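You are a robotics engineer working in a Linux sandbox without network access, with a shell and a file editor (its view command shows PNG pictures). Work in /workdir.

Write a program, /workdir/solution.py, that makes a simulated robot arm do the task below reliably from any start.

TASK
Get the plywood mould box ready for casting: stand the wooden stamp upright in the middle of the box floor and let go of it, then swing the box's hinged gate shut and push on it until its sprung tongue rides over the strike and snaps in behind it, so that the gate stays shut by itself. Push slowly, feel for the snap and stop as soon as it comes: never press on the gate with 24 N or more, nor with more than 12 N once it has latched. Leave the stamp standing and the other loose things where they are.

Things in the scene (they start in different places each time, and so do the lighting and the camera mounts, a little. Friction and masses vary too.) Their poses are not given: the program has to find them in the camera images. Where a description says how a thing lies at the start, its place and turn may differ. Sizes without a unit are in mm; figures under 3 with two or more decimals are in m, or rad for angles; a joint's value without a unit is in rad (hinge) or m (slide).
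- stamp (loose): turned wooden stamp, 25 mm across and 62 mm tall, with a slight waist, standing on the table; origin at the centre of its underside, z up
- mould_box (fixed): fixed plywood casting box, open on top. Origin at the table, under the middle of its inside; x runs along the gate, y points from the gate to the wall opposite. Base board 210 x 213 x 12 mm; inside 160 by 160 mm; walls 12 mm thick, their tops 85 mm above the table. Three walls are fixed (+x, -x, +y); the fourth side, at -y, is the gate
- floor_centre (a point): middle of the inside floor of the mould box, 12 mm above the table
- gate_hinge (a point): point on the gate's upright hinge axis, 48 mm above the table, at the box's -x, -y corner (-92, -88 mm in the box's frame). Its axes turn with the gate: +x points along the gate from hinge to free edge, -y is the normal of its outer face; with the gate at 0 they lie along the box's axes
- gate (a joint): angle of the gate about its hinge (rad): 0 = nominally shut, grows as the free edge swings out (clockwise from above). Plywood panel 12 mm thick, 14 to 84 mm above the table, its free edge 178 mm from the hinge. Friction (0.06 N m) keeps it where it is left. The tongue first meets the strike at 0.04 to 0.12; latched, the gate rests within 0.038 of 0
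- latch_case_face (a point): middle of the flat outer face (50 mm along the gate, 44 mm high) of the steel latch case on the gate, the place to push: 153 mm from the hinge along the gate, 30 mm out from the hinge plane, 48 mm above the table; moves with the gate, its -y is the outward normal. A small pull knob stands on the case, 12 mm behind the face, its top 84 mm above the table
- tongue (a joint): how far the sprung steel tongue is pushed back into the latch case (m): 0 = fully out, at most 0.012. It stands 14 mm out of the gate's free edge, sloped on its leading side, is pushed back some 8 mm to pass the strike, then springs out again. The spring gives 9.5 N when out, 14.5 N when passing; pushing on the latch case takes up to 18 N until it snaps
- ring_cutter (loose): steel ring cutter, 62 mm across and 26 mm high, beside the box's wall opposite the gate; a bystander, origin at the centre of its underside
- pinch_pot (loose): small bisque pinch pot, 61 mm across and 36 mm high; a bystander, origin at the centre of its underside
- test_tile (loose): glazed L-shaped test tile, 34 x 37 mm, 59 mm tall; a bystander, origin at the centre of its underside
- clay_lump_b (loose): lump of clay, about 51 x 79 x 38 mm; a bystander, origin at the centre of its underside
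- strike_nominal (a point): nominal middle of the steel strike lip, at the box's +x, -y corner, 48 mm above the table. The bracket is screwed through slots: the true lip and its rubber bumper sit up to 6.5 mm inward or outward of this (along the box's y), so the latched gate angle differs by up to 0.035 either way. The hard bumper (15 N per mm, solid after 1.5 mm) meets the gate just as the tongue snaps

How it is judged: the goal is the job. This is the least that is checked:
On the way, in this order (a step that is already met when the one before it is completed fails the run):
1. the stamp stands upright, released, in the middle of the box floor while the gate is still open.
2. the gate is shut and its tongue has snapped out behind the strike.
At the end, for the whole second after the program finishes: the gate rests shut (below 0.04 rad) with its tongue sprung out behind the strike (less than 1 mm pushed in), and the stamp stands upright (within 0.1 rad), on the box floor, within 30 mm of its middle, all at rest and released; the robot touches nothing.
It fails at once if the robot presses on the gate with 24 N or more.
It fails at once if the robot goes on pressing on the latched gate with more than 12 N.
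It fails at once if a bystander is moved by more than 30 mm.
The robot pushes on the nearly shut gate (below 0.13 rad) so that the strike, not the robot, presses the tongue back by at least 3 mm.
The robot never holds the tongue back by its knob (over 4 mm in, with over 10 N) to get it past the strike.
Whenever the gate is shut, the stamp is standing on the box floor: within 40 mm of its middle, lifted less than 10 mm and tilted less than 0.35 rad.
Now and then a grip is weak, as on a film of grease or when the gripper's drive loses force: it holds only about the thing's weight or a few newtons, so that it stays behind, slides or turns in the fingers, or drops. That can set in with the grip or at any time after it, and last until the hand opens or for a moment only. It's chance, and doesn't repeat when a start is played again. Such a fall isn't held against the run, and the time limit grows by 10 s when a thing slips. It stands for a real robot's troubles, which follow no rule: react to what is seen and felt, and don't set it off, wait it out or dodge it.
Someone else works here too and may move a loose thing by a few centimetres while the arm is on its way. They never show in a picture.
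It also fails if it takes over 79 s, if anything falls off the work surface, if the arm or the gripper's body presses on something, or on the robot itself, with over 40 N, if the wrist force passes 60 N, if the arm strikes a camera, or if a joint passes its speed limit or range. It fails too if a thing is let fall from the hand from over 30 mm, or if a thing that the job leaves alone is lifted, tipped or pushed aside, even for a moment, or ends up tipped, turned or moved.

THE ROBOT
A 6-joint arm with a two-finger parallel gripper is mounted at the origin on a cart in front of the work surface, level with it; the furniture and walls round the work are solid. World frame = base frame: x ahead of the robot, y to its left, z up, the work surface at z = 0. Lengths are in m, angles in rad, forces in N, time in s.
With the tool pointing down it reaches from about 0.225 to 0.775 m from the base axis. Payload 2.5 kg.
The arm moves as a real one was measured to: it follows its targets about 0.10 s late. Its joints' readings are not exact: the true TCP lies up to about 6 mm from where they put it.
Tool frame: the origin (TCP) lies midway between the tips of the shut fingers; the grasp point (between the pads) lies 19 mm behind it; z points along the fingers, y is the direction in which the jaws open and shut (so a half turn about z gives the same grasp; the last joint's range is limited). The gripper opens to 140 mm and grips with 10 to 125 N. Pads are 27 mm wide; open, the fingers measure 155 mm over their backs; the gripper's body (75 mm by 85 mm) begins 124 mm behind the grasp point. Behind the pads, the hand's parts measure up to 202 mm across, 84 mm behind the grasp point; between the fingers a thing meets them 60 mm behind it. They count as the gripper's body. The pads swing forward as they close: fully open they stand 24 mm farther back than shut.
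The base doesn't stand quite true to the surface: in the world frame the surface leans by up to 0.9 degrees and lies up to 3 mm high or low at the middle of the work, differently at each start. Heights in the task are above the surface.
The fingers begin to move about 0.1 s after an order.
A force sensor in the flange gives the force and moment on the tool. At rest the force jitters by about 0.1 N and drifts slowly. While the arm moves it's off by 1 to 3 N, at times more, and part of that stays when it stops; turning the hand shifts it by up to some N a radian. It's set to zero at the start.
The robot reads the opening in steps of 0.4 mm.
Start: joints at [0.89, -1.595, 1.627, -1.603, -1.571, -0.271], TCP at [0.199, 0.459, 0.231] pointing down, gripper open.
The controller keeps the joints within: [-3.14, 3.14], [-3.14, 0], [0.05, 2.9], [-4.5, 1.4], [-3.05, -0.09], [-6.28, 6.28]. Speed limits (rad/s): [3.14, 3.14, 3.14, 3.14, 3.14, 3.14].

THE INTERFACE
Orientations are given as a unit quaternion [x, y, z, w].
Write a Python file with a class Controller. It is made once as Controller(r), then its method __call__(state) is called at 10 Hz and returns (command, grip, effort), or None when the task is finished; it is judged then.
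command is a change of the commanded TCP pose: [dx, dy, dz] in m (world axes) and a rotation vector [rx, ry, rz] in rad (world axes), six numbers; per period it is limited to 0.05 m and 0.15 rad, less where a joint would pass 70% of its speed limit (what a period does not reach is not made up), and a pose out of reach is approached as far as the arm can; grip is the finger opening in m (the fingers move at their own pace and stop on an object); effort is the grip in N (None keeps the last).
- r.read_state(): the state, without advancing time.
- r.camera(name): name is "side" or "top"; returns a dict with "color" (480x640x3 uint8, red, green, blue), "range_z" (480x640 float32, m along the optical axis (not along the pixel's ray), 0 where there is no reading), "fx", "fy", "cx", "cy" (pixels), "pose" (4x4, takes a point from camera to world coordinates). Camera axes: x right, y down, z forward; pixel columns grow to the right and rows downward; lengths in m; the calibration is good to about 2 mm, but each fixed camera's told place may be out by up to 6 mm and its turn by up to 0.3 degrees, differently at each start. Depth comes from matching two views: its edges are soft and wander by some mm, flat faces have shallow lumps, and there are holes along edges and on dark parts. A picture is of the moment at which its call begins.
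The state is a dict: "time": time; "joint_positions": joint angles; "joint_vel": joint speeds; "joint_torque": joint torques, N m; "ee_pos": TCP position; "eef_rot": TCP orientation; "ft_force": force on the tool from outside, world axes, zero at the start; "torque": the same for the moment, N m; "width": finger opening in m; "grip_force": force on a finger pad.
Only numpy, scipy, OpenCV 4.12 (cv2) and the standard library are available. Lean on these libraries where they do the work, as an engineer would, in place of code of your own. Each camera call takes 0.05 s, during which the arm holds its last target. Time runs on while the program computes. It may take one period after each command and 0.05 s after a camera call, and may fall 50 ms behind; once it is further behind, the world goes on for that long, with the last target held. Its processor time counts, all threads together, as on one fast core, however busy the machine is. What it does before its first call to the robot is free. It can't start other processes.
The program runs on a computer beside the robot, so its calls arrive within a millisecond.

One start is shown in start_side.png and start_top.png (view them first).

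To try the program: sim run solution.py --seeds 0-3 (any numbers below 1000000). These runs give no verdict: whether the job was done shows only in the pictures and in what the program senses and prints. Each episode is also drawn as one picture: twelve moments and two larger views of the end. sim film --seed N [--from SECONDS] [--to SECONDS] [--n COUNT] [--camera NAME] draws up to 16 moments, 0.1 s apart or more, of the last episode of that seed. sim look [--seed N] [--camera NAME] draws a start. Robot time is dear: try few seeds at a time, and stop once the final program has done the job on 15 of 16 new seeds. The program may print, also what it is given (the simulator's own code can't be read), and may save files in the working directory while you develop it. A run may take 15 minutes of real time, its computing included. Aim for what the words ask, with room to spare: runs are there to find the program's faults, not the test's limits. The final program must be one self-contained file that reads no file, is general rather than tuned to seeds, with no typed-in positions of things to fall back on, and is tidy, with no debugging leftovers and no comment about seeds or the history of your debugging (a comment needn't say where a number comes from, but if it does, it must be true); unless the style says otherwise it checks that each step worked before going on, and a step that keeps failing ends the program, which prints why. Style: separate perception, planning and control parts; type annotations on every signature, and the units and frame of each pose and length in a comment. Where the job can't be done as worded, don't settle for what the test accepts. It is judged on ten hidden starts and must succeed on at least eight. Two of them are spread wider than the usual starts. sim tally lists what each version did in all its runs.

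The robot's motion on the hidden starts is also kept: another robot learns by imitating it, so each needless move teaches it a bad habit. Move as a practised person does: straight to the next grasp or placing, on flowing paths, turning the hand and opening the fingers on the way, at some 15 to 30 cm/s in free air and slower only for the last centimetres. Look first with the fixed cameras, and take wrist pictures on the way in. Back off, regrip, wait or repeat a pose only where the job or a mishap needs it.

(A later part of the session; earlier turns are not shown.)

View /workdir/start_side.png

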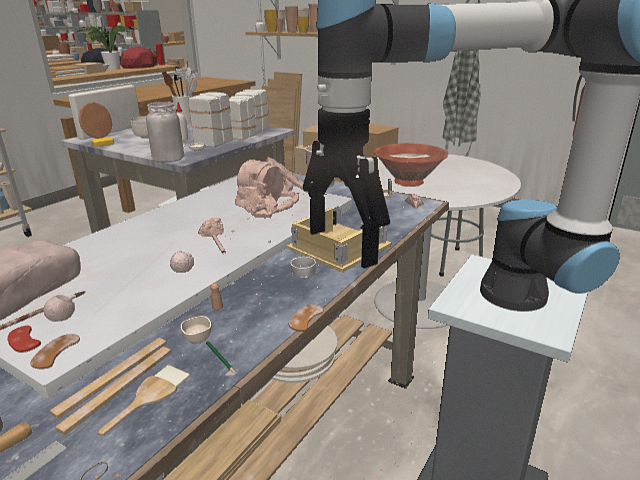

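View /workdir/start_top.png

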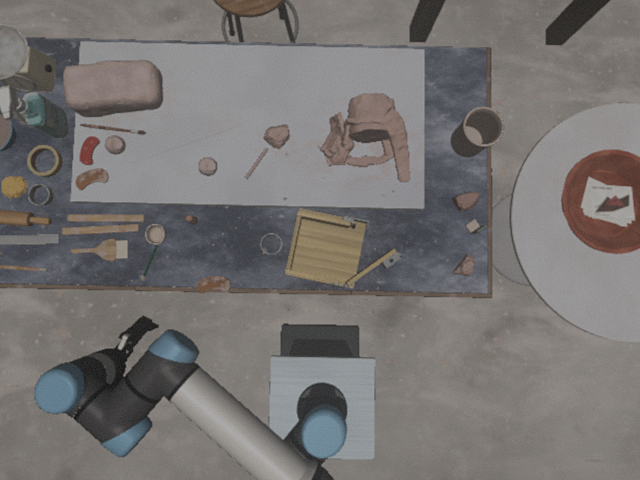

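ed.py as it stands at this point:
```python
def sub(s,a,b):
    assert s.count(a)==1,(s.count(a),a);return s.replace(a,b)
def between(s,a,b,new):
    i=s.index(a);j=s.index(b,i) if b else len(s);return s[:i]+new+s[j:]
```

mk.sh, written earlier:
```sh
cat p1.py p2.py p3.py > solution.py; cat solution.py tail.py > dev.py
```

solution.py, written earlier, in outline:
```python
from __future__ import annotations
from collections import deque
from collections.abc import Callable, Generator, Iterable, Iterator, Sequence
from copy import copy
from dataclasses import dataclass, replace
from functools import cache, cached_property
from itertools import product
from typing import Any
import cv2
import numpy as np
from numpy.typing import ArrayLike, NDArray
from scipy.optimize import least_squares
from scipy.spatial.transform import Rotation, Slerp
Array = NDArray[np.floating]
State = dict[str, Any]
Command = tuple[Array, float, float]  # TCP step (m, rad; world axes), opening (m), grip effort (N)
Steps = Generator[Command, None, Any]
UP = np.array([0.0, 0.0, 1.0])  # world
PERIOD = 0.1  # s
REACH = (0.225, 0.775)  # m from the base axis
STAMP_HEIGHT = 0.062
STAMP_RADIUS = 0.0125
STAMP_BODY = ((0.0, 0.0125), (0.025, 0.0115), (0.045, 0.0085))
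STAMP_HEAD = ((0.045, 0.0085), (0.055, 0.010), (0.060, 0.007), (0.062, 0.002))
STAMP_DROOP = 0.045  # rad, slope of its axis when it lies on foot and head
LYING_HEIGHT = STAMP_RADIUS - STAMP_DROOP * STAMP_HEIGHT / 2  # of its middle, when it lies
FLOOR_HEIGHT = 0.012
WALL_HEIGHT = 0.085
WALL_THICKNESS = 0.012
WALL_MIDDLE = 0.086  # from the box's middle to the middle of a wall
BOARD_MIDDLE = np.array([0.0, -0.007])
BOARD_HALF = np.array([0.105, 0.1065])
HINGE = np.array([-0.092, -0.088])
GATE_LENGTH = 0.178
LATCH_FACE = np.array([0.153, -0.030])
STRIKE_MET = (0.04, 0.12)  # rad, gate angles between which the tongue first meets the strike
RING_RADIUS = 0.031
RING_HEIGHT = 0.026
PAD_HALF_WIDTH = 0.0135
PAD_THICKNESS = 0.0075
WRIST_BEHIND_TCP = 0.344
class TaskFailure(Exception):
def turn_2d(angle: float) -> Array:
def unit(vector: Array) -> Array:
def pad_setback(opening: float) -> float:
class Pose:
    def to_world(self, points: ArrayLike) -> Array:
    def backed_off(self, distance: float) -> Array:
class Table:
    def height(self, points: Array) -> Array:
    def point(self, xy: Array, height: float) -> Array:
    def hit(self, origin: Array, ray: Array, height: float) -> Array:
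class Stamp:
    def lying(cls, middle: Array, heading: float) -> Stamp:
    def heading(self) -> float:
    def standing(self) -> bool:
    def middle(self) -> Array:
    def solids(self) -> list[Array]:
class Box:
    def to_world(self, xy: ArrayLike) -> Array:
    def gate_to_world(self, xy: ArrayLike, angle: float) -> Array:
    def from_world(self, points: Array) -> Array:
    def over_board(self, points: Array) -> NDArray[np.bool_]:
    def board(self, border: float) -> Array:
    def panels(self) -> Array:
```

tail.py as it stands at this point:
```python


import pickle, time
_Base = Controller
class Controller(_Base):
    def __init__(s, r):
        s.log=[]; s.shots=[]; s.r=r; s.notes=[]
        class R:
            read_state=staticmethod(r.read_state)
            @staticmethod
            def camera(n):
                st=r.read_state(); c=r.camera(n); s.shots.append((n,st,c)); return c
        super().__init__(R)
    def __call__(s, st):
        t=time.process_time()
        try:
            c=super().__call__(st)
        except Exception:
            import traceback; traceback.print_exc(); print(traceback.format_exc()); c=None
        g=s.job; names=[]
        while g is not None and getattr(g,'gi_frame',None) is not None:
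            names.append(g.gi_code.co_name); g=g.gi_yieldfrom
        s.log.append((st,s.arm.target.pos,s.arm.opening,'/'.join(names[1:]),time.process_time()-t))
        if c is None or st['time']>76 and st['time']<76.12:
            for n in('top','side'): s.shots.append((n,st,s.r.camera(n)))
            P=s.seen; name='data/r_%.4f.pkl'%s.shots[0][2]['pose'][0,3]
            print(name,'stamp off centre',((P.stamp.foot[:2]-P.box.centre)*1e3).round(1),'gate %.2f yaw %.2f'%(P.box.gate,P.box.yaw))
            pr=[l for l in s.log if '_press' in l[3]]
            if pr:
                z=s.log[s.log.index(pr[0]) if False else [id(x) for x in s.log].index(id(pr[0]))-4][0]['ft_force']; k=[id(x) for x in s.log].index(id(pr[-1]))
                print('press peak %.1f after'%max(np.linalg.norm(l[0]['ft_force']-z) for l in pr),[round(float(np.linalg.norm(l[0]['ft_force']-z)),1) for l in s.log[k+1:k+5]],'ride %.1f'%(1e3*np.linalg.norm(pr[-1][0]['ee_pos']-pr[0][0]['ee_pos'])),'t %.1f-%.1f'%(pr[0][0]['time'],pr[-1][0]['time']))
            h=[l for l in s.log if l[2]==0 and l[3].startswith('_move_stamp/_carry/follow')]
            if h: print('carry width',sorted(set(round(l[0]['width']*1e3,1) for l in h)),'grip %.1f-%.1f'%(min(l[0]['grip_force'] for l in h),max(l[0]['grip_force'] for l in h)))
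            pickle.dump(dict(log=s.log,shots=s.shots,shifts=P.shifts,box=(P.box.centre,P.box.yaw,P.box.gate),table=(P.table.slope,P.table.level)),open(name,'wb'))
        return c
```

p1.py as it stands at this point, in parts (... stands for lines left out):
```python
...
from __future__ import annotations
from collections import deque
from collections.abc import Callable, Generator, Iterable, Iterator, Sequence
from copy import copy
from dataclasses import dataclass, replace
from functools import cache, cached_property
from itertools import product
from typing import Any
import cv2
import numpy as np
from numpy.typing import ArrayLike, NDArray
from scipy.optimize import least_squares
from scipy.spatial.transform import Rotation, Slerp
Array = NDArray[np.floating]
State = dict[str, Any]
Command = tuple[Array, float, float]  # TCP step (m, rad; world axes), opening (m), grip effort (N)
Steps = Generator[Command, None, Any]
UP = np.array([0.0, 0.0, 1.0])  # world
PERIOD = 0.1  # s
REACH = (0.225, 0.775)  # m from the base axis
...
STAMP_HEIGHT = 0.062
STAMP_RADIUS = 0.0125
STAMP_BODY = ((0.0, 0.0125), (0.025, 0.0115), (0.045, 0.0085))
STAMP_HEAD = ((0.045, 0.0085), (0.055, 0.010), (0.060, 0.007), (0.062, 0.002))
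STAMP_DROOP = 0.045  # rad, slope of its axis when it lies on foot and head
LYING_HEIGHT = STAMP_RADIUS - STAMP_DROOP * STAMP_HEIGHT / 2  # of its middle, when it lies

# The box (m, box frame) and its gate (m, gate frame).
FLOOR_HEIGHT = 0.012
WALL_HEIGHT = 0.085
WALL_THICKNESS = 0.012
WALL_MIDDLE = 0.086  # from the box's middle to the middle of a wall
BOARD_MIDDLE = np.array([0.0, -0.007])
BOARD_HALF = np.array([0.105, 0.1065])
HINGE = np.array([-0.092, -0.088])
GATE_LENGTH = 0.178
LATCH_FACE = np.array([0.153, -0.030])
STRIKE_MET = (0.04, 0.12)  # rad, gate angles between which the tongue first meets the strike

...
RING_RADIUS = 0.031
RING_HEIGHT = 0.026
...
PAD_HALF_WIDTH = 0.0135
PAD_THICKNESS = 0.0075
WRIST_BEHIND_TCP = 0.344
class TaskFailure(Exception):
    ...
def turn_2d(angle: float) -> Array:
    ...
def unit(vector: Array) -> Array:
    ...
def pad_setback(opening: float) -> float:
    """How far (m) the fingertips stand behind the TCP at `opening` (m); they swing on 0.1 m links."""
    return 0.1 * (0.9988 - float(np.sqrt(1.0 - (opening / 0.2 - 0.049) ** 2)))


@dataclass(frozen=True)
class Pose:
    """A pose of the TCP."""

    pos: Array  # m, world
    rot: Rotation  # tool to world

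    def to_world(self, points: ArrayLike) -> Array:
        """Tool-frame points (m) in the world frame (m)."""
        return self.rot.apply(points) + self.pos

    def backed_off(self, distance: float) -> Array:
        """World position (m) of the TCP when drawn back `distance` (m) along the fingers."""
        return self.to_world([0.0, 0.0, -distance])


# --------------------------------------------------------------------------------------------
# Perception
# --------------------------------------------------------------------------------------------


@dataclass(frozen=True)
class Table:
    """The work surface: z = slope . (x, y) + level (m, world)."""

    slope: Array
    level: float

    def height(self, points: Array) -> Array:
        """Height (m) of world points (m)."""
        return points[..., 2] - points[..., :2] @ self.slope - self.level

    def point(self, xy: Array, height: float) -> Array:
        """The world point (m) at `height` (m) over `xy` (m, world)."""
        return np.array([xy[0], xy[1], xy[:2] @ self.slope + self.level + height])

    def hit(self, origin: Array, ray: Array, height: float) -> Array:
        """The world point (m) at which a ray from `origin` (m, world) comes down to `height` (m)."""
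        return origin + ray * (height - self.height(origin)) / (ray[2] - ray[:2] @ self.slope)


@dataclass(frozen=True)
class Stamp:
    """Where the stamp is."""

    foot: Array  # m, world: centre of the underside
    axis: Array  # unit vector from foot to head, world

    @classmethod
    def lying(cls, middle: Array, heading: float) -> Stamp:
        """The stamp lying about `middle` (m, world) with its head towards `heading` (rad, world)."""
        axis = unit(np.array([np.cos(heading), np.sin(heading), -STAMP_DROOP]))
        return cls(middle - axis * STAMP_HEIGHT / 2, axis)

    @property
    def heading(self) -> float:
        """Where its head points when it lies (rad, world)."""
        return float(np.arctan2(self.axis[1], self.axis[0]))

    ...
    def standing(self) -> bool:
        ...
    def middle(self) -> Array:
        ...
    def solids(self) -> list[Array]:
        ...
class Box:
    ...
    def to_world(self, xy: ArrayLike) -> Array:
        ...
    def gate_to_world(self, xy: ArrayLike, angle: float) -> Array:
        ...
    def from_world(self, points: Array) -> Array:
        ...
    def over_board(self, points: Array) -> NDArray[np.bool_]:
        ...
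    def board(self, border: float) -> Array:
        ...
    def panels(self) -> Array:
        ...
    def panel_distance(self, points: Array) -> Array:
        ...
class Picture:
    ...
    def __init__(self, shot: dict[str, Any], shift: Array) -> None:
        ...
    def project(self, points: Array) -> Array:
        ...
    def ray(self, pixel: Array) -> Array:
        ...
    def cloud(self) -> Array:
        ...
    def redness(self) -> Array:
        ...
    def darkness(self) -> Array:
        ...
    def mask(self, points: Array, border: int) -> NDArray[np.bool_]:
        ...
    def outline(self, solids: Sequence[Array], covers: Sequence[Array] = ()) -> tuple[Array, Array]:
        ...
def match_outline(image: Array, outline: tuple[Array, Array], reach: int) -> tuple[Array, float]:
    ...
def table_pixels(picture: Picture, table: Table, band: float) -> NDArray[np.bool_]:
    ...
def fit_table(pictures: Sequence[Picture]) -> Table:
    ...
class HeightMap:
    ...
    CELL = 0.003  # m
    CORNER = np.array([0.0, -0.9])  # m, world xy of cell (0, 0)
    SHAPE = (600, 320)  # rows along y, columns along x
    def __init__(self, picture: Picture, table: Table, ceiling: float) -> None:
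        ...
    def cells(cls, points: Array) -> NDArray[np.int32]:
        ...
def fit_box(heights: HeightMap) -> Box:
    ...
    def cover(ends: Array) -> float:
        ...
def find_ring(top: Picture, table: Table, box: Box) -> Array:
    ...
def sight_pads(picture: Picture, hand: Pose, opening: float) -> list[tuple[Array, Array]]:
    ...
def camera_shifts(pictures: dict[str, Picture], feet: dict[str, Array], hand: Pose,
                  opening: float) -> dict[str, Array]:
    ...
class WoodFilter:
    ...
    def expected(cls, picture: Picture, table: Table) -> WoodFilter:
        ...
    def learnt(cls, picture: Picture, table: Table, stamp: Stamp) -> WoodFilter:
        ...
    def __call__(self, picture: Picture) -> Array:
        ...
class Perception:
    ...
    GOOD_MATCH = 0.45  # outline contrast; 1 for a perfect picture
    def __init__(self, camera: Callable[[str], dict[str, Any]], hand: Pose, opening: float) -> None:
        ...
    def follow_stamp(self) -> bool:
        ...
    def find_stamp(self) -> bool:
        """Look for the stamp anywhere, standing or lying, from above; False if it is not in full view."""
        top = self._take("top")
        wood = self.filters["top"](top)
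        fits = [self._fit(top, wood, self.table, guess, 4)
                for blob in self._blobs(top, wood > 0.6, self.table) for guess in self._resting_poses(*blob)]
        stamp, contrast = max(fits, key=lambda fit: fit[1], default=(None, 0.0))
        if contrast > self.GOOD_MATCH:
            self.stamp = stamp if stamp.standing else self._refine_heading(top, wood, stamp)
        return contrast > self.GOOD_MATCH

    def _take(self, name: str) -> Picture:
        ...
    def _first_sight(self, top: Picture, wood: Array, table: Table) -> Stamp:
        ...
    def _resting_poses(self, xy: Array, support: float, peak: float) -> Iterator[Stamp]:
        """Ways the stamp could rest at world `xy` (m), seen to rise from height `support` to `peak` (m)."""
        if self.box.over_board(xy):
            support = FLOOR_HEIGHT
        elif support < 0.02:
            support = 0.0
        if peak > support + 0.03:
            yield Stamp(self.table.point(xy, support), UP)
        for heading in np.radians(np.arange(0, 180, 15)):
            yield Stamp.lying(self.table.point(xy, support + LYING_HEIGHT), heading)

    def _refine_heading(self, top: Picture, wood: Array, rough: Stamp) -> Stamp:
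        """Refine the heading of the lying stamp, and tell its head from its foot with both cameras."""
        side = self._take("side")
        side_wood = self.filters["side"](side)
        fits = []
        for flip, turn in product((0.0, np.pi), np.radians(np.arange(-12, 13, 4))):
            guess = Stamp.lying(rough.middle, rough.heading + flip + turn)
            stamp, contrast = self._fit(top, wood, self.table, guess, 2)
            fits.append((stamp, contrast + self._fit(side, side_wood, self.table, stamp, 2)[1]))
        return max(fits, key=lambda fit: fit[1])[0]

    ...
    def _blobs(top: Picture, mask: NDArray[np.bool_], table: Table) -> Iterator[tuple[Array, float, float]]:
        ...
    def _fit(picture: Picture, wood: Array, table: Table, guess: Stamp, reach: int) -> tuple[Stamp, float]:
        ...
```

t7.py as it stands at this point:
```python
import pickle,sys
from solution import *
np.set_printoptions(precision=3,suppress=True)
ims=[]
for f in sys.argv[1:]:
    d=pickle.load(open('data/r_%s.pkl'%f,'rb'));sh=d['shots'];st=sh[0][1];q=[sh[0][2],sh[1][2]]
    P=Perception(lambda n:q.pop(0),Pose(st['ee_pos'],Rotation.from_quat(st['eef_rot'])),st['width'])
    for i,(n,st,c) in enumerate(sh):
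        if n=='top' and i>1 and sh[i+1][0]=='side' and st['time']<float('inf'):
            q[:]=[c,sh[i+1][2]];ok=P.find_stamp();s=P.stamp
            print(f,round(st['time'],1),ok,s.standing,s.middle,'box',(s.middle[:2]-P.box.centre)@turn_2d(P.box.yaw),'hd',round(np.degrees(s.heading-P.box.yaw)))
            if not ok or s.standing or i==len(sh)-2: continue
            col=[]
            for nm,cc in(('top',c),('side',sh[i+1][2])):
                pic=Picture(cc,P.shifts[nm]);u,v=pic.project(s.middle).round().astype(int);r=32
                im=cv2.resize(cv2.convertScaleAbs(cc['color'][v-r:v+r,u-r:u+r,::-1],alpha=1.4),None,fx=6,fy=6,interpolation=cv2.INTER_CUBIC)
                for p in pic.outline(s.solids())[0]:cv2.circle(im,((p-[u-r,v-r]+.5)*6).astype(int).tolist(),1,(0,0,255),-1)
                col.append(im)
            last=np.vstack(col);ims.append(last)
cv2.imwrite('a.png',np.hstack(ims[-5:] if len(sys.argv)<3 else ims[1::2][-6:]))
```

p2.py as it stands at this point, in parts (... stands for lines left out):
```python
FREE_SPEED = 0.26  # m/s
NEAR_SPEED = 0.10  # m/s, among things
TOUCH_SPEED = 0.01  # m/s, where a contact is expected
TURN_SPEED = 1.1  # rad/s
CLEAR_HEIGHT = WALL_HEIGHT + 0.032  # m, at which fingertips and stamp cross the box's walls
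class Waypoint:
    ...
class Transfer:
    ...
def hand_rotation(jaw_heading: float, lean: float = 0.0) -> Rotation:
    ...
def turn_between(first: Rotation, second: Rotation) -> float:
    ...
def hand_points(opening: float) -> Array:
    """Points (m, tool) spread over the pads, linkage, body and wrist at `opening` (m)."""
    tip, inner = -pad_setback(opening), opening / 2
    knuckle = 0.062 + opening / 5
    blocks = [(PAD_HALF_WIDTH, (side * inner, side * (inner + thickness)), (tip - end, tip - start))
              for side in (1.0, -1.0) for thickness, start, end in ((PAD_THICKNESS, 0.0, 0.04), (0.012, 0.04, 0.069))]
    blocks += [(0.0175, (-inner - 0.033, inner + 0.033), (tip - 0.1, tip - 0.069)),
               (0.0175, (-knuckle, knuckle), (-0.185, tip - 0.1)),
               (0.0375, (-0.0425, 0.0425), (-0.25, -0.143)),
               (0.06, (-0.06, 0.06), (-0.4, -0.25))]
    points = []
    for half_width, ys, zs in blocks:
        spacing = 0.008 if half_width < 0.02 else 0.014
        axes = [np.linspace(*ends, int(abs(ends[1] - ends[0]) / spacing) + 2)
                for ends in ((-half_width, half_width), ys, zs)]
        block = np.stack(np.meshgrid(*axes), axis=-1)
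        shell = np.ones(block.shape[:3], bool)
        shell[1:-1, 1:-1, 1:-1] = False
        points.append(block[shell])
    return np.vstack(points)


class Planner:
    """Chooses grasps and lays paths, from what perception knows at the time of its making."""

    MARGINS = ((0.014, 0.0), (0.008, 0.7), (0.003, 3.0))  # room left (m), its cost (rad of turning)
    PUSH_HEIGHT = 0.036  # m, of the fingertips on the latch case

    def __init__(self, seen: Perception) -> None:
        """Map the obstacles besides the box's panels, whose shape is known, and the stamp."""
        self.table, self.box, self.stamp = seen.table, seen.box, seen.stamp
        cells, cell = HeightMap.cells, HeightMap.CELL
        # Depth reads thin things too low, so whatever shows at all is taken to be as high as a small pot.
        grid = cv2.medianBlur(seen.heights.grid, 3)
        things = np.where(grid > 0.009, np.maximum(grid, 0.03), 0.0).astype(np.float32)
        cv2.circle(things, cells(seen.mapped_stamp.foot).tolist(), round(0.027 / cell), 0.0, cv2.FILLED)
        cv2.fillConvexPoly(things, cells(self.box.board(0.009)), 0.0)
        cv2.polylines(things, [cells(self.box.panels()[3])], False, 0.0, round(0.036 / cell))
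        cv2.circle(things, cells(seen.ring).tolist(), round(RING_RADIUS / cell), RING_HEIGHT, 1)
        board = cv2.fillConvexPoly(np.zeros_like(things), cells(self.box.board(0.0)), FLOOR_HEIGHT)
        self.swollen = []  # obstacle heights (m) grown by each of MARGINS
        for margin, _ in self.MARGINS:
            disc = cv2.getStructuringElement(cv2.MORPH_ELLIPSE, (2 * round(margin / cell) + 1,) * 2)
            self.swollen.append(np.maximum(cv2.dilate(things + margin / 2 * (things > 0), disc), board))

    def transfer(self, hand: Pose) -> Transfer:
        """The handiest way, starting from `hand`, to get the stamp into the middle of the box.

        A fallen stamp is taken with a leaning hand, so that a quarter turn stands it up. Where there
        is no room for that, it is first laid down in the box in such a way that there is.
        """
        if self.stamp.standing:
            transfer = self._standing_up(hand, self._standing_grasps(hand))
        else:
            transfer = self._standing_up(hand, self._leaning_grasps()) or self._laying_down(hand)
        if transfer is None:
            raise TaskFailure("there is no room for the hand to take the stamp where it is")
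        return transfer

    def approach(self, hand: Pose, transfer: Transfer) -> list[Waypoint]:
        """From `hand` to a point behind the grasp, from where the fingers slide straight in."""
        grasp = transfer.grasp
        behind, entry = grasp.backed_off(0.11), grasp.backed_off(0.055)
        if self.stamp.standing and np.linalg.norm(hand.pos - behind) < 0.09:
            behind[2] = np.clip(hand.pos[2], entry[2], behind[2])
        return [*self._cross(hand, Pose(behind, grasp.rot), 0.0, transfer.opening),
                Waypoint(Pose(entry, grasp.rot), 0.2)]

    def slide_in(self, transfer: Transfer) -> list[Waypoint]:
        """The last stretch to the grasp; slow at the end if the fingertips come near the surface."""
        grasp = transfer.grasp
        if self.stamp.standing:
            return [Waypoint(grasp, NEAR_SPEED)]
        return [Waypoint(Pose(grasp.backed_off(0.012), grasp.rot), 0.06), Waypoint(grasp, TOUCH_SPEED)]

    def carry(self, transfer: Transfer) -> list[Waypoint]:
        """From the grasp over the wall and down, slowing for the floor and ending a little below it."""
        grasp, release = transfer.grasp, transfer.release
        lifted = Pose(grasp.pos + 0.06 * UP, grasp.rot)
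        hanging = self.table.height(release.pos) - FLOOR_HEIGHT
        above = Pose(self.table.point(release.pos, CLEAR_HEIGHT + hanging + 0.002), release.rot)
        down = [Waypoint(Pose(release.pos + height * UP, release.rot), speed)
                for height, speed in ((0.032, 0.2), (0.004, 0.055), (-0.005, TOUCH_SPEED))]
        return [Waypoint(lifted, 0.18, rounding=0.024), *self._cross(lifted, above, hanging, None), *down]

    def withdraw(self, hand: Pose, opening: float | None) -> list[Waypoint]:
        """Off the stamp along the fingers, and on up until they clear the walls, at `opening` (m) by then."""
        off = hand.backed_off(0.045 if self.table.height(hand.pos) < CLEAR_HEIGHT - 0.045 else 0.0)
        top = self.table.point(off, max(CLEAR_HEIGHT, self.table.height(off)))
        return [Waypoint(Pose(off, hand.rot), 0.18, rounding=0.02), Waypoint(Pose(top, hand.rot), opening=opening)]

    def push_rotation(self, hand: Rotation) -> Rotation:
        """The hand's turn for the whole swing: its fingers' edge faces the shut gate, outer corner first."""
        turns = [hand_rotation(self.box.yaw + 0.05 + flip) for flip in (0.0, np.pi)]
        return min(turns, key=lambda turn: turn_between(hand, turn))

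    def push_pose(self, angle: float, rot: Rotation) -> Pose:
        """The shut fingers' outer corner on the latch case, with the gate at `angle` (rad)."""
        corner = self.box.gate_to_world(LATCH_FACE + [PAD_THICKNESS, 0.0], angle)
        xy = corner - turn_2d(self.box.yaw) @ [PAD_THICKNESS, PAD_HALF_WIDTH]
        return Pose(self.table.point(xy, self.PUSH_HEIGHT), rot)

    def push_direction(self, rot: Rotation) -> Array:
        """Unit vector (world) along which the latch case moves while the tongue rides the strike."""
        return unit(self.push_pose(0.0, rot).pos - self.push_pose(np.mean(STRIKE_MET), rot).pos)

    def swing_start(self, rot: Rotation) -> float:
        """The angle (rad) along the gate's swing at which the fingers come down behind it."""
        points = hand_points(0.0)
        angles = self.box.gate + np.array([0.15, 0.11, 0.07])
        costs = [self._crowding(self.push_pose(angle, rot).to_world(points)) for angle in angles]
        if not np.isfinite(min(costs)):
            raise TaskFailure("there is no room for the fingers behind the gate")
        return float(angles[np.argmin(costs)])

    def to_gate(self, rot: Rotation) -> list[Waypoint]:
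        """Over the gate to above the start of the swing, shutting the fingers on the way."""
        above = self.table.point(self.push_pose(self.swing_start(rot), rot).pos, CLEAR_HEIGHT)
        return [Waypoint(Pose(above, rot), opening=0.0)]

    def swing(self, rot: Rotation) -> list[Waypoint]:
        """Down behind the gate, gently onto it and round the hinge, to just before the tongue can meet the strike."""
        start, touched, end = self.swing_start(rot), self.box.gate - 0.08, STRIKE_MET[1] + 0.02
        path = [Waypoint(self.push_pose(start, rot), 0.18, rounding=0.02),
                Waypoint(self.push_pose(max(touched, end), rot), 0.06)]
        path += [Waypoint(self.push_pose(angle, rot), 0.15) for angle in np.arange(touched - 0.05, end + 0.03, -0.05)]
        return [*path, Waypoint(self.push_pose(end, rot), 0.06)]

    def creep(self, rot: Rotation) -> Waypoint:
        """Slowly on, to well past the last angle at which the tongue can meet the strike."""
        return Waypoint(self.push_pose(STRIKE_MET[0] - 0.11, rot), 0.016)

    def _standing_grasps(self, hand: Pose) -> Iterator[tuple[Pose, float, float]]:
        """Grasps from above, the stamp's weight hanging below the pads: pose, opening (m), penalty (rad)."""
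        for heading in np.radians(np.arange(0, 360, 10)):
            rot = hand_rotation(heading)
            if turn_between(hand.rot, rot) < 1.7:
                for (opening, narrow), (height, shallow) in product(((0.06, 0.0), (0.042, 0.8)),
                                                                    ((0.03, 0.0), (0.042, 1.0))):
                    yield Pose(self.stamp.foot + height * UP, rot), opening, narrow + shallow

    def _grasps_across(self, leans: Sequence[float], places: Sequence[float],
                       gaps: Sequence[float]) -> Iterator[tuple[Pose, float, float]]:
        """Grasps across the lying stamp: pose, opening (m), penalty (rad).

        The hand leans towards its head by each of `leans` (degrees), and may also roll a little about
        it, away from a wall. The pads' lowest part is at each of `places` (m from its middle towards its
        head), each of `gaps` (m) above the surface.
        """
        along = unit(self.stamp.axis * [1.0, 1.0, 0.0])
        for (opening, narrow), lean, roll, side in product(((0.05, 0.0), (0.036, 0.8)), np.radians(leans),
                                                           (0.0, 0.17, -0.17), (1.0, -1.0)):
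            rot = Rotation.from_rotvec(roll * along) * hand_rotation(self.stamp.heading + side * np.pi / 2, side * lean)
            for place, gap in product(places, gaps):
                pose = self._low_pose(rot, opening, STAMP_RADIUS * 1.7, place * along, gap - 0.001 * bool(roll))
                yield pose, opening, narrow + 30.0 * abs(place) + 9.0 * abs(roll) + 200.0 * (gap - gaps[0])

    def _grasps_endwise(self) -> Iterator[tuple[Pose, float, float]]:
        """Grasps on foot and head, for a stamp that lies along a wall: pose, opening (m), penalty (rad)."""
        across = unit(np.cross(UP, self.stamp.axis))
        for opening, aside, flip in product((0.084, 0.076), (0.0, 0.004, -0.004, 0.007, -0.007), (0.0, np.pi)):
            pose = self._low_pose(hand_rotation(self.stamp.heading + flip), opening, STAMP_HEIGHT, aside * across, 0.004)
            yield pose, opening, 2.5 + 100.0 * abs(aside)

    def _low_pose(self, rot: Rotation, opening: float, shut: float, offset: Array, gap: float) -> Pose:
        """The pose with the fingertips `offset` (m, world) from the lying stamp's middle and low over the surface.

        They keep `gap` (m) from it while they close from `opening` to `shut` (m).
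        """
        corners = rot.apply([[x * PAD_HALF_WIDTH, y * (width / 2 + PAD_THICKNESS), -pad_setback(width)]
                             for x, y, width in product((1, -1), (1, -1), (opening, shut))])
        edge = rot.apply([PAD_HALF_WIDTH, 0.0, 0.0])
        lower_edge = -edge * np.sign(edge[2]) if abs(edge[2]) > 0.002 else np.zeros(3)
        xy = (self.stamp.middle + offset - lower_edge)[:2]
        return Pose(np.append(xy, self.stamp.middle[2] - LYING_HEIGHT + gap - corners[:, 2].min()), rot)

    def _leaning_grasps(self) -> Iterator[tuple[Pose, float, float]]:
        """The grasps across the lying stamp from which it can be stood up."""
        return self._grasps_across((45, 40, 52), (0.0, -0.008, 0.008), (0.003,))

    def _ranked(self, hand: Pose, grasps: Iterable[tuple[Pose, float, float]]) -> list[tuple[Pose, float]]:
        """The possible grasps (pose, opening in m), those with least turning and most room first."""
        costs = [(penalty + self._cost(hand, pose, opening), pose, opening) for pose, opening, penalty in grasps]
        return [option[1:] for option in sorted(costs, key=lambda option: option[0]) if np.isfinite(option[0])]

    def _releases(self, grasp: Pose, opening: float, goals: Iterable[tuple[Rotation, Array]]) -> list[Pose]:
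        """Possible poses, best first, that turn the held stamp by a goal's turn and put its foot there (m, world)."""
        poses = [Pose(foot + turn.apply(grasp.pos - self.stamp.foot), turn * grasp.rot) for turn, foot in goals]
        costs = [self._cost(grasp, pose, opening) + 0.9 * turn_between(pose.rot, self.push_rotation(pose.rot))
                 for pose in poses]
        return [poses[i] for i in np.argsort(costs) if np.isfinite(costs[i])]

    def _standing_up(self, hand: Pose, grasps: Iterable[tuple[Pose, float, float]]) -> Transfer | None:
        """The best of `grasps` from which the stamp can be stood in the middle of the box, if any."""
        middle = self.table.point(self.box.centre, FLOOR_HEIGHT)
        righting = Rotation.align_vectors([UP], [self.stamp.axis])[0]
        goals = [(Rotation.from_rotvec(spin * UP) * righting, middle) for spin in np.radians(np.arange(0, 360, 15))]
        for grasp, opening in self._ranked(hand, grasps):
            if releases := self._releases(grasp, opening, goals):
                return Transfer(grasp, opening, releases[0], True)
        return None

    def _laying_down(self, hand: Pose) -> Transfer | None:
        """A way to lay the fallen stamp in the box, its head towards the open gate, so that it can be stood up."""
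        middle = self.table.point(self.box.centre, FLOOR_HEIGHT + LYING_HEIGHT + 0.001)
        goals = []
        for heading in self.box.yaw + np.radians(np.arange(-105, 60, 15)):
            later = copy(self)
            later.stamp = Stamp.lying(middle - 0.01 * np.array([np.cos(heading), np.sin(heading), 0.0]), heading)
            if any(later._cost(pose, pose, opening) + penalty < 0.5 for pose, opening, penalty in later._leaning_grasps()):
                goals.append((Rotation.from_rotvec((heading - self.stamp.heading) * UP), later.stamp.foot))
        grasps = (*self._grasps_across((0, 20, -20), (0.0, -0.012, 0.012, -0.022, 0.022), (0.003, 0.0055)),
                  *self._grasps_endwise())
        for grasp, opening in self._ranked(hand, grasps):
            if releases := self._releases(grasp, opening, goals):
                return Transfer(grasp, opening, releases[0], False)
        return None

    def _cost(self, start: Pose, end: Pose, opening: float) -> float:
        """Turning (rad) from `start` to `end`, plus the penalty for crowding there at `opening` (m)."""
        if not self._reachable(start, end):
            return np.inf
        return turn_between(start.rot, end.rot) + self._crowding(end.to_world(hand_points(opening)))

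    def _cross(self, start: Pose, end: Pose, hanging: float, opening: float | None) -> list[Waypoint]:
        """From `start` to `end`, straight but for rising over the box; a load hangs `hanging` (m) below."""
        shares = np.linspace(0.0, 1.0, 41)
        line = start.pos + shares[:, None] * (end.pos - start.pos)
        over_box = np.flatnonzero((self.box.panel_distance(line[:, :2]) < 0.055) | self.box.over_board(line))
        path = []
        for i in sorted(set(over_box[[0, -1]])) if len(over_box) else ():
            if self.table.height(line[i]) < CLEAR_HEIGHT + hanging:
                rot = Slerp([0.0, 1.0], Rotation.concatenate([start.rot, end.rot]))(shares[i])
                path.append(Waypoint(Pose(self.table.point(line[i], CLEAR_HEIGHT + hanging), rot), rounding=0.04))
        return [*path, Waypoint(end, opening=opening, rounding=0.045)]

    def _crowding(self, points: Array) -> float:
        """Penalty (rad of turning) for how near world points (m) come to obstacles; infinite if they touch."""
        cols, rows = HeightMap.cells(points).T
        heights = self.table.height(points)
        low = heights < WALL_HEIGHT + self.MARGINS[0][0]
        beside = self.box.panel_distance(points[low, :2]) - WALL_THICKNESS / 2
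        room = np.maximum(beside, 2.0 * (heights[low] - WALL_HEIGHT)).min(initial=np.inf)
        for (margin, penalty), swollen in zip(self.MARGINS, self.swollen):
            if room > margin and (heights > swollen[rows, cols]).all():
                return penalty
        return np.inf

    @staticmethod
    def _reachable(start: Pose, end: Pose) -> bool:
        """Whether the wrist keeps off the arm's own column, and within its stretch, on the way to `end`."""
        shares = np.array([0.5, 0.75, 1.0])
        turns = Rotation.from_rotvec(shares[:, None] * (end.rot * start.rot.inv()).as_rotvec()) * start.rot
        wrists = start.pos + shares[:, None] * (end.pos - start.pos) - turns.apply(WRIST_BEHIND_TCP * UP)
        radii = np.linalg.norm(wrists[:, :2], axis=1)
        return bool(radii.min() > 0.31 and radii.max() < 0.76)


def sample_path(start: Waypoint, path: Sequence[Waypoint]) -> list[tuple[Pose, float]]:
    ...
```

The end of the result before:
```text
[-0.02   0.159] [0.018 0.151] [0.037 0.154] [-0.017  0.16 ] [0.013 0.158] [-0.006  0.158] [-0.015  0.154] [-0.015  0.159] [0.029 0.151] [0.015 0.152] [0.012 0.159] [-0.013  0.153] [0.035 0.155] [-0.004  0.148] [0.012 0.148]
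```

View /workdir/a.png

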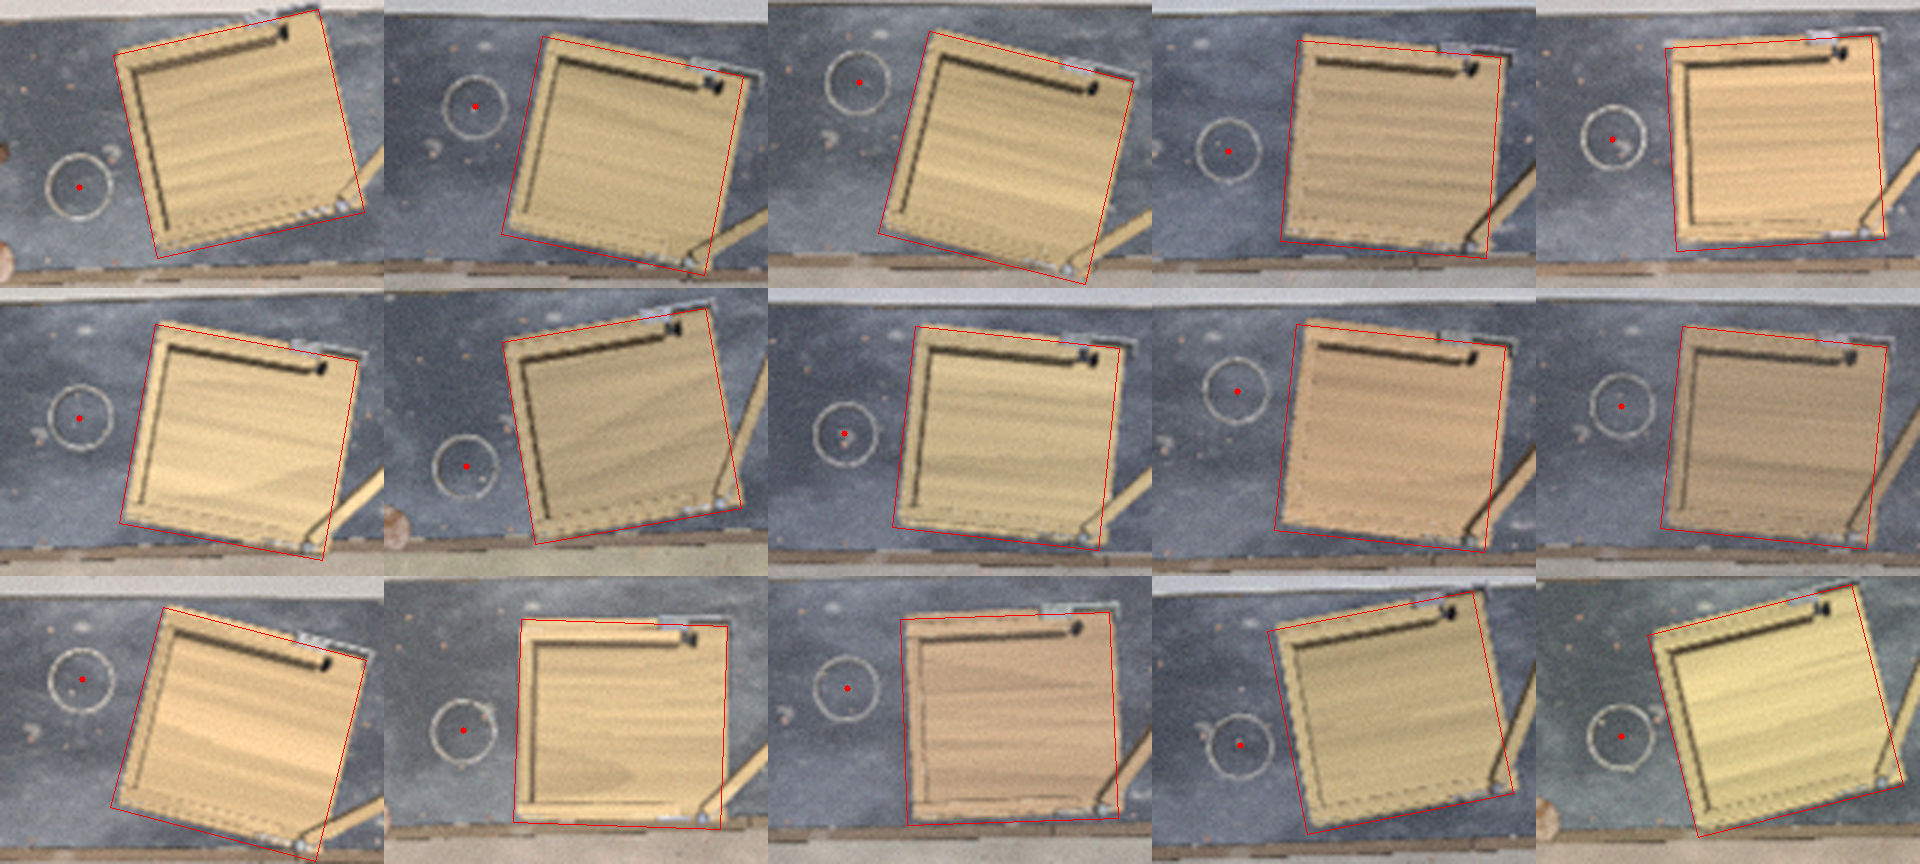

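```bash
cd /workdir; sed -i 's/BOARD_MIDDLE = np.array(\[0.0, -0.007\])/BOARD_MIDDLE = np.array([0.002, -0.009])/' p1.py; python3 - <<'E'
from ed import *
s=open('tail.py').read()
s=sub(s,"_Base = Controller","""_tr=Planner.transfer
def _t(p,h):
    T=_tr(p,h)
    if not p.stamp.standing or p.box.over_board(p.stamp.foot): print('  plan: standing',p.stamp.standing,'at',(p.box.from_world(p.stamp.middle)*1e3).round(),'hd %.0f'%np.degrees(p.stamp.heading-p.box.yaw),'stands',T.stands,'open',T.opening,'tilt %.0f'%np.degrees(np.arccos(min(1,-T.grasp.rot.apply(UP)[2]))))
    return T
Planner.transfer=_t
_Base = Controller""")
open('tail.py','w').write(s)
E
sh mk.sh; sim run devdrop.py --seeds 2,3,5,6,7
```

```text
seed 2: ran (9.01 s, 0.71 s of it while the program computed)
  peaks (forces smoothed over 0.04 s; joint_speed as a share of its limit): {'wrist_N': 2.71, 'joint_speed': 0.18}; upsets: ['stamp was moved 19 mm at 1.5 s']
  printed:
    At 1.9 s the stamp has been moved.
    At 5.0 s the stamp is not in the fingers.
    Stopped at 7.0 s: there is no room for the hand to take the stamp where it is.
    data/r_0.3816.pkl stamp off centre [ 11.  124.2] gate 0.68 yaw -0.21
    carry width [20.4, 31.0] grip 0.0-16.1
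seed 3: ran (10.01 s, 0.71 s of it while the program computed)
  peaks (forces smoothed over 0.04 s; joint_speed as a share of its limit): {'wrist_N': 2.75, 'joint_speed': 0.33}; upsets: ['stamp was moved 25 mm at 0.9 s']
  printed:
    At 1.3 s the stamp has been moved.
    At 5.9 s the stamp is not in the fingers.
    Stopped at 8.0 s: there is no room for the hand to take the stamp where it is.
    data/r_0.3799.pkl stamp off centre [-21.    4.6] gate 0.73 yaw 0.05
    carry width [20.4, 31.0] grip 0.0-16.8
seed 5: ran (19.99 s, 0.19 s of it while the program computed)
  peaks (forces smoothed over 0.04 s; joint_speed as a share of its limit): {'wrist_N': 17.09, 'joint_speed': 0.52}
  printed:
    At 4.3 s the stamp is not in the fingers.
    The stamp stands in the box and the gate is latched.
    data/r_0.3747.pkl stamp off centre [-2.5 -5.5] gate 0.69 yaw -0.10
    press peak 17.3 after [0.8, 0.4, 1.4, 1.4] ride 9.5 t 15.0-17.7
    carry width [20.4, 31.0] grip 0.0-16.7
seed 6: ran (8.4 s, 0.75 s of it while the program computed)
  peaks (forces smoothed over 0.04 s; joint_speed as a share of its limit): {'wrist_N': 2.53, 'joint_speed': 0.17}
  printed:
    At 5.3 s the stamp is not in the fingers.
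    Stopped at 6.3 s: there is no room for the hand to take the stamp where it is.
    data/r_0.3971.pkl stamp off centre [ 46.4 116.4] gate 0.49 yaw -0.08
    carry width [20.0, 31.0] grip 0.0-17.2
seed 7: ran (8.94 s, 0.74 s of it while the program computed)
  peaks (forces smoothed over 0.04 s; joint_speed as a share of its limit): {'wrist_N': 2.7, 'joint_speed': 0.21}
  printed:
    At 4.5 s the stamp is not in the fingers.
    Stopped at 6.9 s: there is no room for the hand to take the stamp where it is.
    data/r_0.3902.pkl stamp off centre [-43.4 160.3] gate 0.59 yaw -0.12
    carry width [20.4, 31.0] grip 0.0-16.4
seed 2 drawn, picture: /workdir/pics/film_35_2.png
seed 3 drawn, picture: /workdir/pics/film_35_3.png
seed 5 drawn, picture: /workdir/pics/film_35_5.png
seed 6 drawn, picture: /workdir/pics/film_35_6.png
seed 7 drawn, picture: /workdir/pics/film_35_7.png
5 run
```

```bash
cd /workdir; sed -i "s/last=np.vstack(col);ims.append(last)/ims=[x for x in ims if x[0]!=f]+[(f,np.vstack(col))]/; s/^cv2.imwrite.*/cv2.imwrite('a.png',np.hstack([x[1] for x in ims]))/" t7.py; python3 t7.py 0.3816 0.3799 0.3971 0.3902
```

View /workdir/a.png

```text
0.3816 6.5 True False [0.476 0.141 0.008] box [-0.013  0.154] hd 87
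0.3816 7.0 True False [0.476 0.141 0.008] box [-0.013  0.155] hd 87
0.3816 7.0 True False [0.476 0.14  0.008] box [-0.013  0.154] hd 87
0.3799 7.5 True False [0.42  0.029 0.019] box [-0.05  -0.004] hd -164
0.3799 8.0 True False [0.42  0.03  0.019] box [-0.05  -0.003] hd -164
0.3799 8.0 True False [0.421 0.029 0.019] box [-0.05  -0.004] hd -164
0.3971 5.8 True False [0.507 0.138 0.013] box [0.026 0.148] hd 113
0.3971 6.3 True False [0.507 0.138 0.013] box [0.025 0.148] hd 113
0.3971 6.3 True False [0.507 0.137 0.013] box [0.025 0.148] hd 113
0.3902 6.4 True False [0.43  0.095 0.011] box [-0.058  0.123] hd -83
0.3902 6.9 True False [0.429 0.096 0.011] box [-0.059  0.123] hd -83
0.3902 6.9 True False [0.43  0.096 0.011] box [-0.058  0.124] hd -83
```

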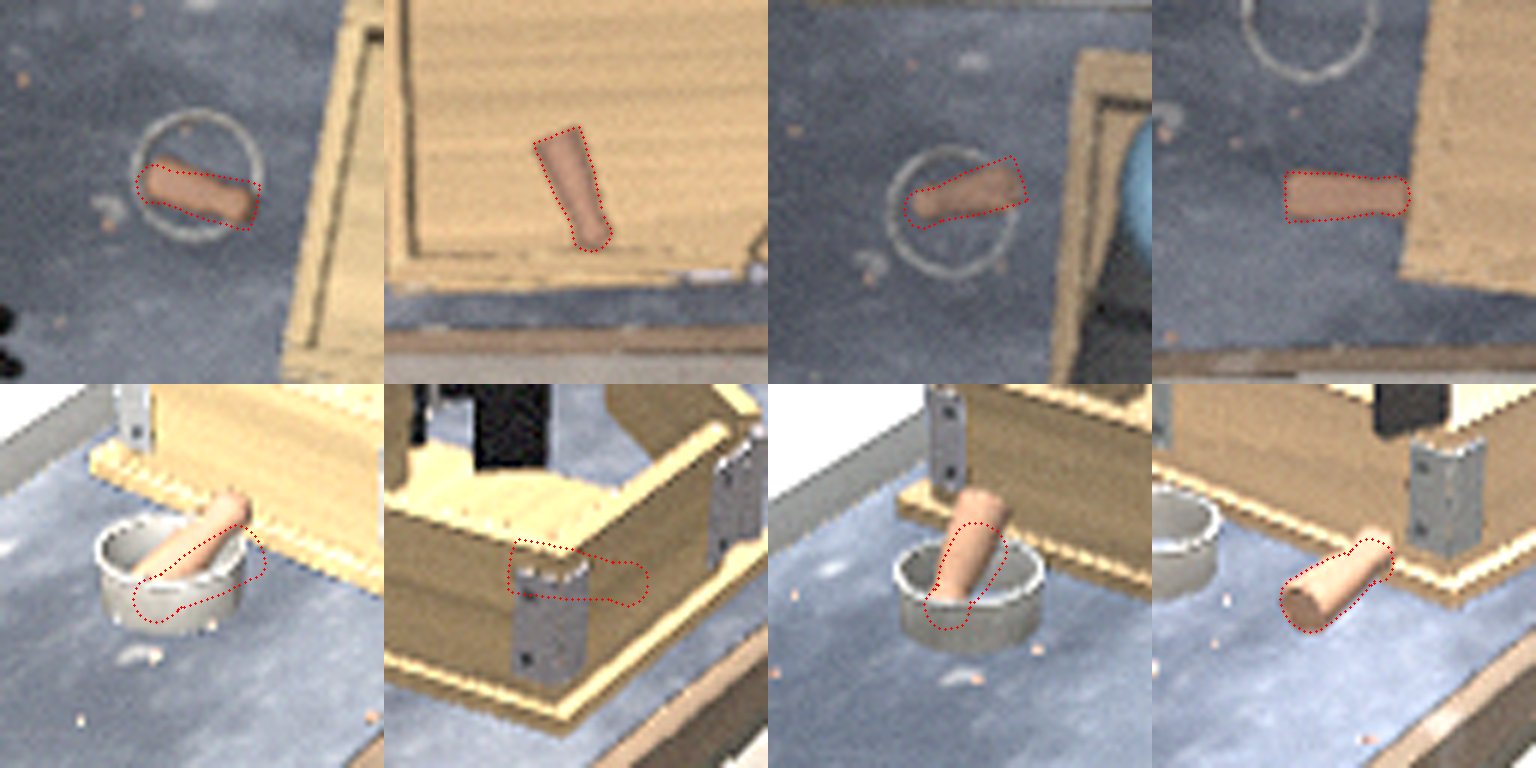

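```bash
cd /workdir; cat > t9.py <<'E'
import pickle,sys,time
from solution import *
np.set_printoptions(precision=3,suppress=True)
for f in sys.argv[1:]:
    d=pickle.load(open('data/r_%s.pkl'%f,'rb'));sh=d['shots'];st=sh[0][1];q=[sh[0][2],sh[1][2]]
    P=Perception(lambda n:q.pop(0),Pose(st['ee_pos'],Rotation.from_quat(st['eef_rot'])),st['width'])
    q[:]=[sh[-2][2],sh[-1][2]];t=time.process_time();P.find_stamp();t=time.process_time()-t;st=sh[-1][1];h=Pose(st['ee_pos'],Rotation.from_quat(st['eef_rot']));p=Planner(P)
    print(f,h.pos,P.stamp.middle,P.stamp.axis,'%.2f'%t)
    G=list(p._grasps_across((0, 20, -20), (0.0, -0.012, 0.012, -0.022, 0.022), (0.003, 0.0055)))
    print('reach',sum(p._reachable(h,g[0]) for g in G),'free',sum(np.isfinite(p._crowding(g[0].to_world(hand_points(g[1])))) for g in G),len(p._ranked(h,G)),len(G))
    middle = p.table.point(p.box.centre, FLOOR_HEIGHT + LYING_HEIGHT + 0.001)
    for heading in np.radians(np.arange(-180, 180, 15)):
        l=copy(p);l.stamp=Stamp.lying(middle - 0.01 * np.array([np.cos(heading+p.box.yaw), np.sin(heading+p.box.yaw), 0.0]), heading+p.box.yaw)
        print(round(np.degrees(heading)),'%.1f'%min(l._cost(a,a,o)+pe for a,o,pe in l._leaning_grasps()),end=' | ')
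    print()
    try:
        T=p.transfer(h);print(T.stands,T.opening,T.grasp.pos,T.grasp.rot.apply(UP),T.release.rot.apply(UP))
    except TaskFailure as e:print(e)
E
python3 t9.py 0.3799 0.3902
```

```text
0.3799 [0.362 0.204 0.16 ] [0.421 0.029 0.019] [-0.945 -0.325 -0.045] 0.07
reach 320 free 134 134 360
-180 inf | -165 inf | -150 0.9 | -135 1.5 | -120 1.5 | -105 0.7 | -90 0.7 | -75 0.7 | -60 1.5 | -45 1.7 | -30 0.9 | -15 0.7 | 0 0.7 | 15 0.7 | 30 1.5 | 45 1.7 | 60 1.5 | 75 0.7 | 90 0.7 | 105 0.7 | 120 1.5 | 135 1.7 | 150 1.5 | 165 inf | 
there is no room for the hand to take the stamp where it is
0.3902 [0.307 0.286 0.198] [0.43  0.096 0.011] [-0.    -0.999 -0.045] 0.07
reach 360 free 188 188 360
-180 inf | -165 inf | -150 0.9 | -135 1.5 | -120 1.5 | -105 0.7 | -90 0.7 | -75 0.7 | -60 1.5 | -45 1.7 | -30 0.9 | -15 0.7 | 0 0.7 | 15 0.7 | 30 1.5 | 45 1.7 | 60 1.5 | 75 0.7 | 90 0.7 | 105 0.7 | 120 1.5 | 135 1.7 | 150 1.5 | 165 inf | 
there is no room for the hand to take the stamp where it is
```

```bash
cd /workdir; python3 - <<'E'
from ed import *
s=open('p1.py').read()
s=between(s,"    def lying(cls","    @property\n    def heading",'''    def lying(cls, ground: Array, heading: float, pitch: float = -STAMP_DROOP) -> Stamp:
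        """The stamp lying over `ground` (m, world), its head towards `heading` (rad, world).

        With one end propped on something, its head points upward by `pitch` (rad).
        """
        axis = np.array([np.cos(heading) * np.cos(pitch), np.sin(heading) * np.cos(pitch), np.sin(pitch)])
        height = LYING_HEIGHT + abs(np.sin(pitch + STAMP_DROOP)) * 0.45 * STAMP_HEIGHT
        return cls(ground + height * UP - axis * STAMP_HEIGHT / 2, axis)

''')
s=sub(s,"Stamp.lying(self.table.point(xy, support + LYING_HEIGHT), heading)","Stamp.lying(self.table.point(xy, support), heading)")
s=between(s,"    def _refine_heading(","    @staticmethod\n    def _blobs",'''    def _refine_lying(self, top: Picture, wood: Array, rough: Stamp) -> Stamp:
        """Refine the lying stamp with both cameras: its heading, which end is the head, and any pitch."""
        side = self._take("side")
        side_wood = self.filters["side"](side)
        ground = rough.middle - LYING_HEIGHT * UP
        fits = []
        for flip, turn, pitch in product((0.0, np.pi), np.radians(np.arange(-10, 11, 4)),
                                         np.radians([0, 12, -12, 24, -24, 34, -34])):
            guess = Stamp.lying(ground, rough.heading + flip + turn, pitch - STAMP_DROOP)
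            stamp, contrast = self._fit(top, wood, self.table, guess, 3)
            fits.append((stamp, contrast + self._fit(side, side_wood, self.table, stamp, 1)[1] - 0.05 * bool(pitch)))
        return max(fits, key=lambda fit: fit[1])[0]

''')
s=sub(s,"self._refine_heading(","self._refine_lying(")
open('p1.py','w').write(s)
s=open('p2.py').read()
s=sub(s,"        along = unit(self.stamp.axis * [1.0, 1.0, 0.0])\n","        along = unit(self.stamp.axis * [1.0, 1.0, 0.0])\n        rise = self.stamp.axis[2] + STAMP_DROOP\n")
s=sub(s,"pose = self._low_pose(rot, opening, STAMP_RADIUS * 1.7, place * along, gap - 0.001 * bool(roll))","offset = place * (along * np.sqrt(1.0 - rise ** 2) + rise * UP)\n                pose = self._low_pose(rot, opening, STAMP_RADIUS * 1.7, offset, gap - 0.001 * bool(roll))")
s=sub(s,"self.stamp.middle[2] - LYING_HEIGHT + gap","self.stamp.middle[2] + offset[2] - LYING_HEIGHT + gap")
s=sub(s,"head), each of `gaps` (m) above the surface.","head), each of `gaps` (m) above its underside there.")
s=sub(s,"from the lying stamp's middle and low over the surface.\n\n        They keep `gap` (m) from it while","from the lying stamp's middle, as low as they may go.\n\n        They stay `gap` (m) above its underside while")
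s=between(s,"    def _laying_down(","        grasps = (*self._grasps_across",'''    def _laying_down(self, hand: Pose) -> Transfer | None:
        """A way to lay the fallen stamp in the box so that a leaning hand has room to take it, if any."""
        goals = []
        for heading in self.box.yaw + np.radians(np.arange(0, 360, 15)):
            spot = self.box.centre - 0.018 * turn_2d(heading)[:, 0]
            later = copy(self)
            later.stamp = Stamp.lying(self.table.point(spot, FLOOR_HEIGHT), heading)
            if any(later._cost(pose, pose, opening) + extra < 0.75 for pose, opening, extra in later._leaning_grasps()):
                turn = Rotation.align_vectors([later.stamp.axis, UP], [self.stamp.axis, UP], [np.inf, 1.0])[0]
                goals.append((turn, later.stamp.foot))
''')
s=sub(s,'''"""Whether the wrist keeps off the arm's own column, and within its stretch, on the way to `end`."""''','''"""Whether the wrist keeps off the table and the arm's column, and within its stretch, on the way to `end`."""''')
s=sub(s,"radii.max() < 0.76)","radii.max() < 0.76 and wrists[:, 2].min() > 0.2)")
open('p2.py','w').write(s)
s=open('t9.py').read().replace("    middle = p","    if 0:middle = p").replace("for heading in np.radians(np.arange(-180, 180, 15))","for heading in ()");open('t9.py','w').write(s)
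E
sh mk.sh; OMP_NUM_THREADS=1 python3 t9.py 0.3816 0.3799 0.3971 0.3902; python3 t7.py 0.3816 0.3799 0.3971 0.3902 >/dev/null
```

View /workdir/a.png

```text
0.3816 [0.359 0.232 0.18 ] [0.475 0.135 0.019] [-0.334 -0.869  0.365] 0.28
reach 360 free 44 44 360

False 0.05 [0.472 0.128 0.027] [ 0.123  0.319 -0.94 ] [ 0.145  0.679 -0.719]
0.3799 [0.362 0.204 0.16 ] [0.421 0.029 0.019] [-0.933 -0.358 -0.045] 0.28
reach 320 free 124 124 360

False 0.05 [0.441 0.037 0.011] [-0. -0. -1.] [ 0. -0. -1.]
0.3971 [0.473 0.006 0.144] [0.506 0.137 0.029] [-0.126  0.793 -0.596] 0.25
reach 360 free 102 102 360

False 0.05 [0.507 0.128 0.03 ] [ 0. -0. -1.] [ 0.043  0.558 -0.829]
0.3902 [0.307 0.286 0.198] [0.43  0.094 0.017] [-0.103 -0.981  0.164] 0.29
reach 360 free 192 192 360

False 0.05 [0.431 0.106 0.006] [-0. -0. -1.] [ 0.025  0.206 -0.978]
```

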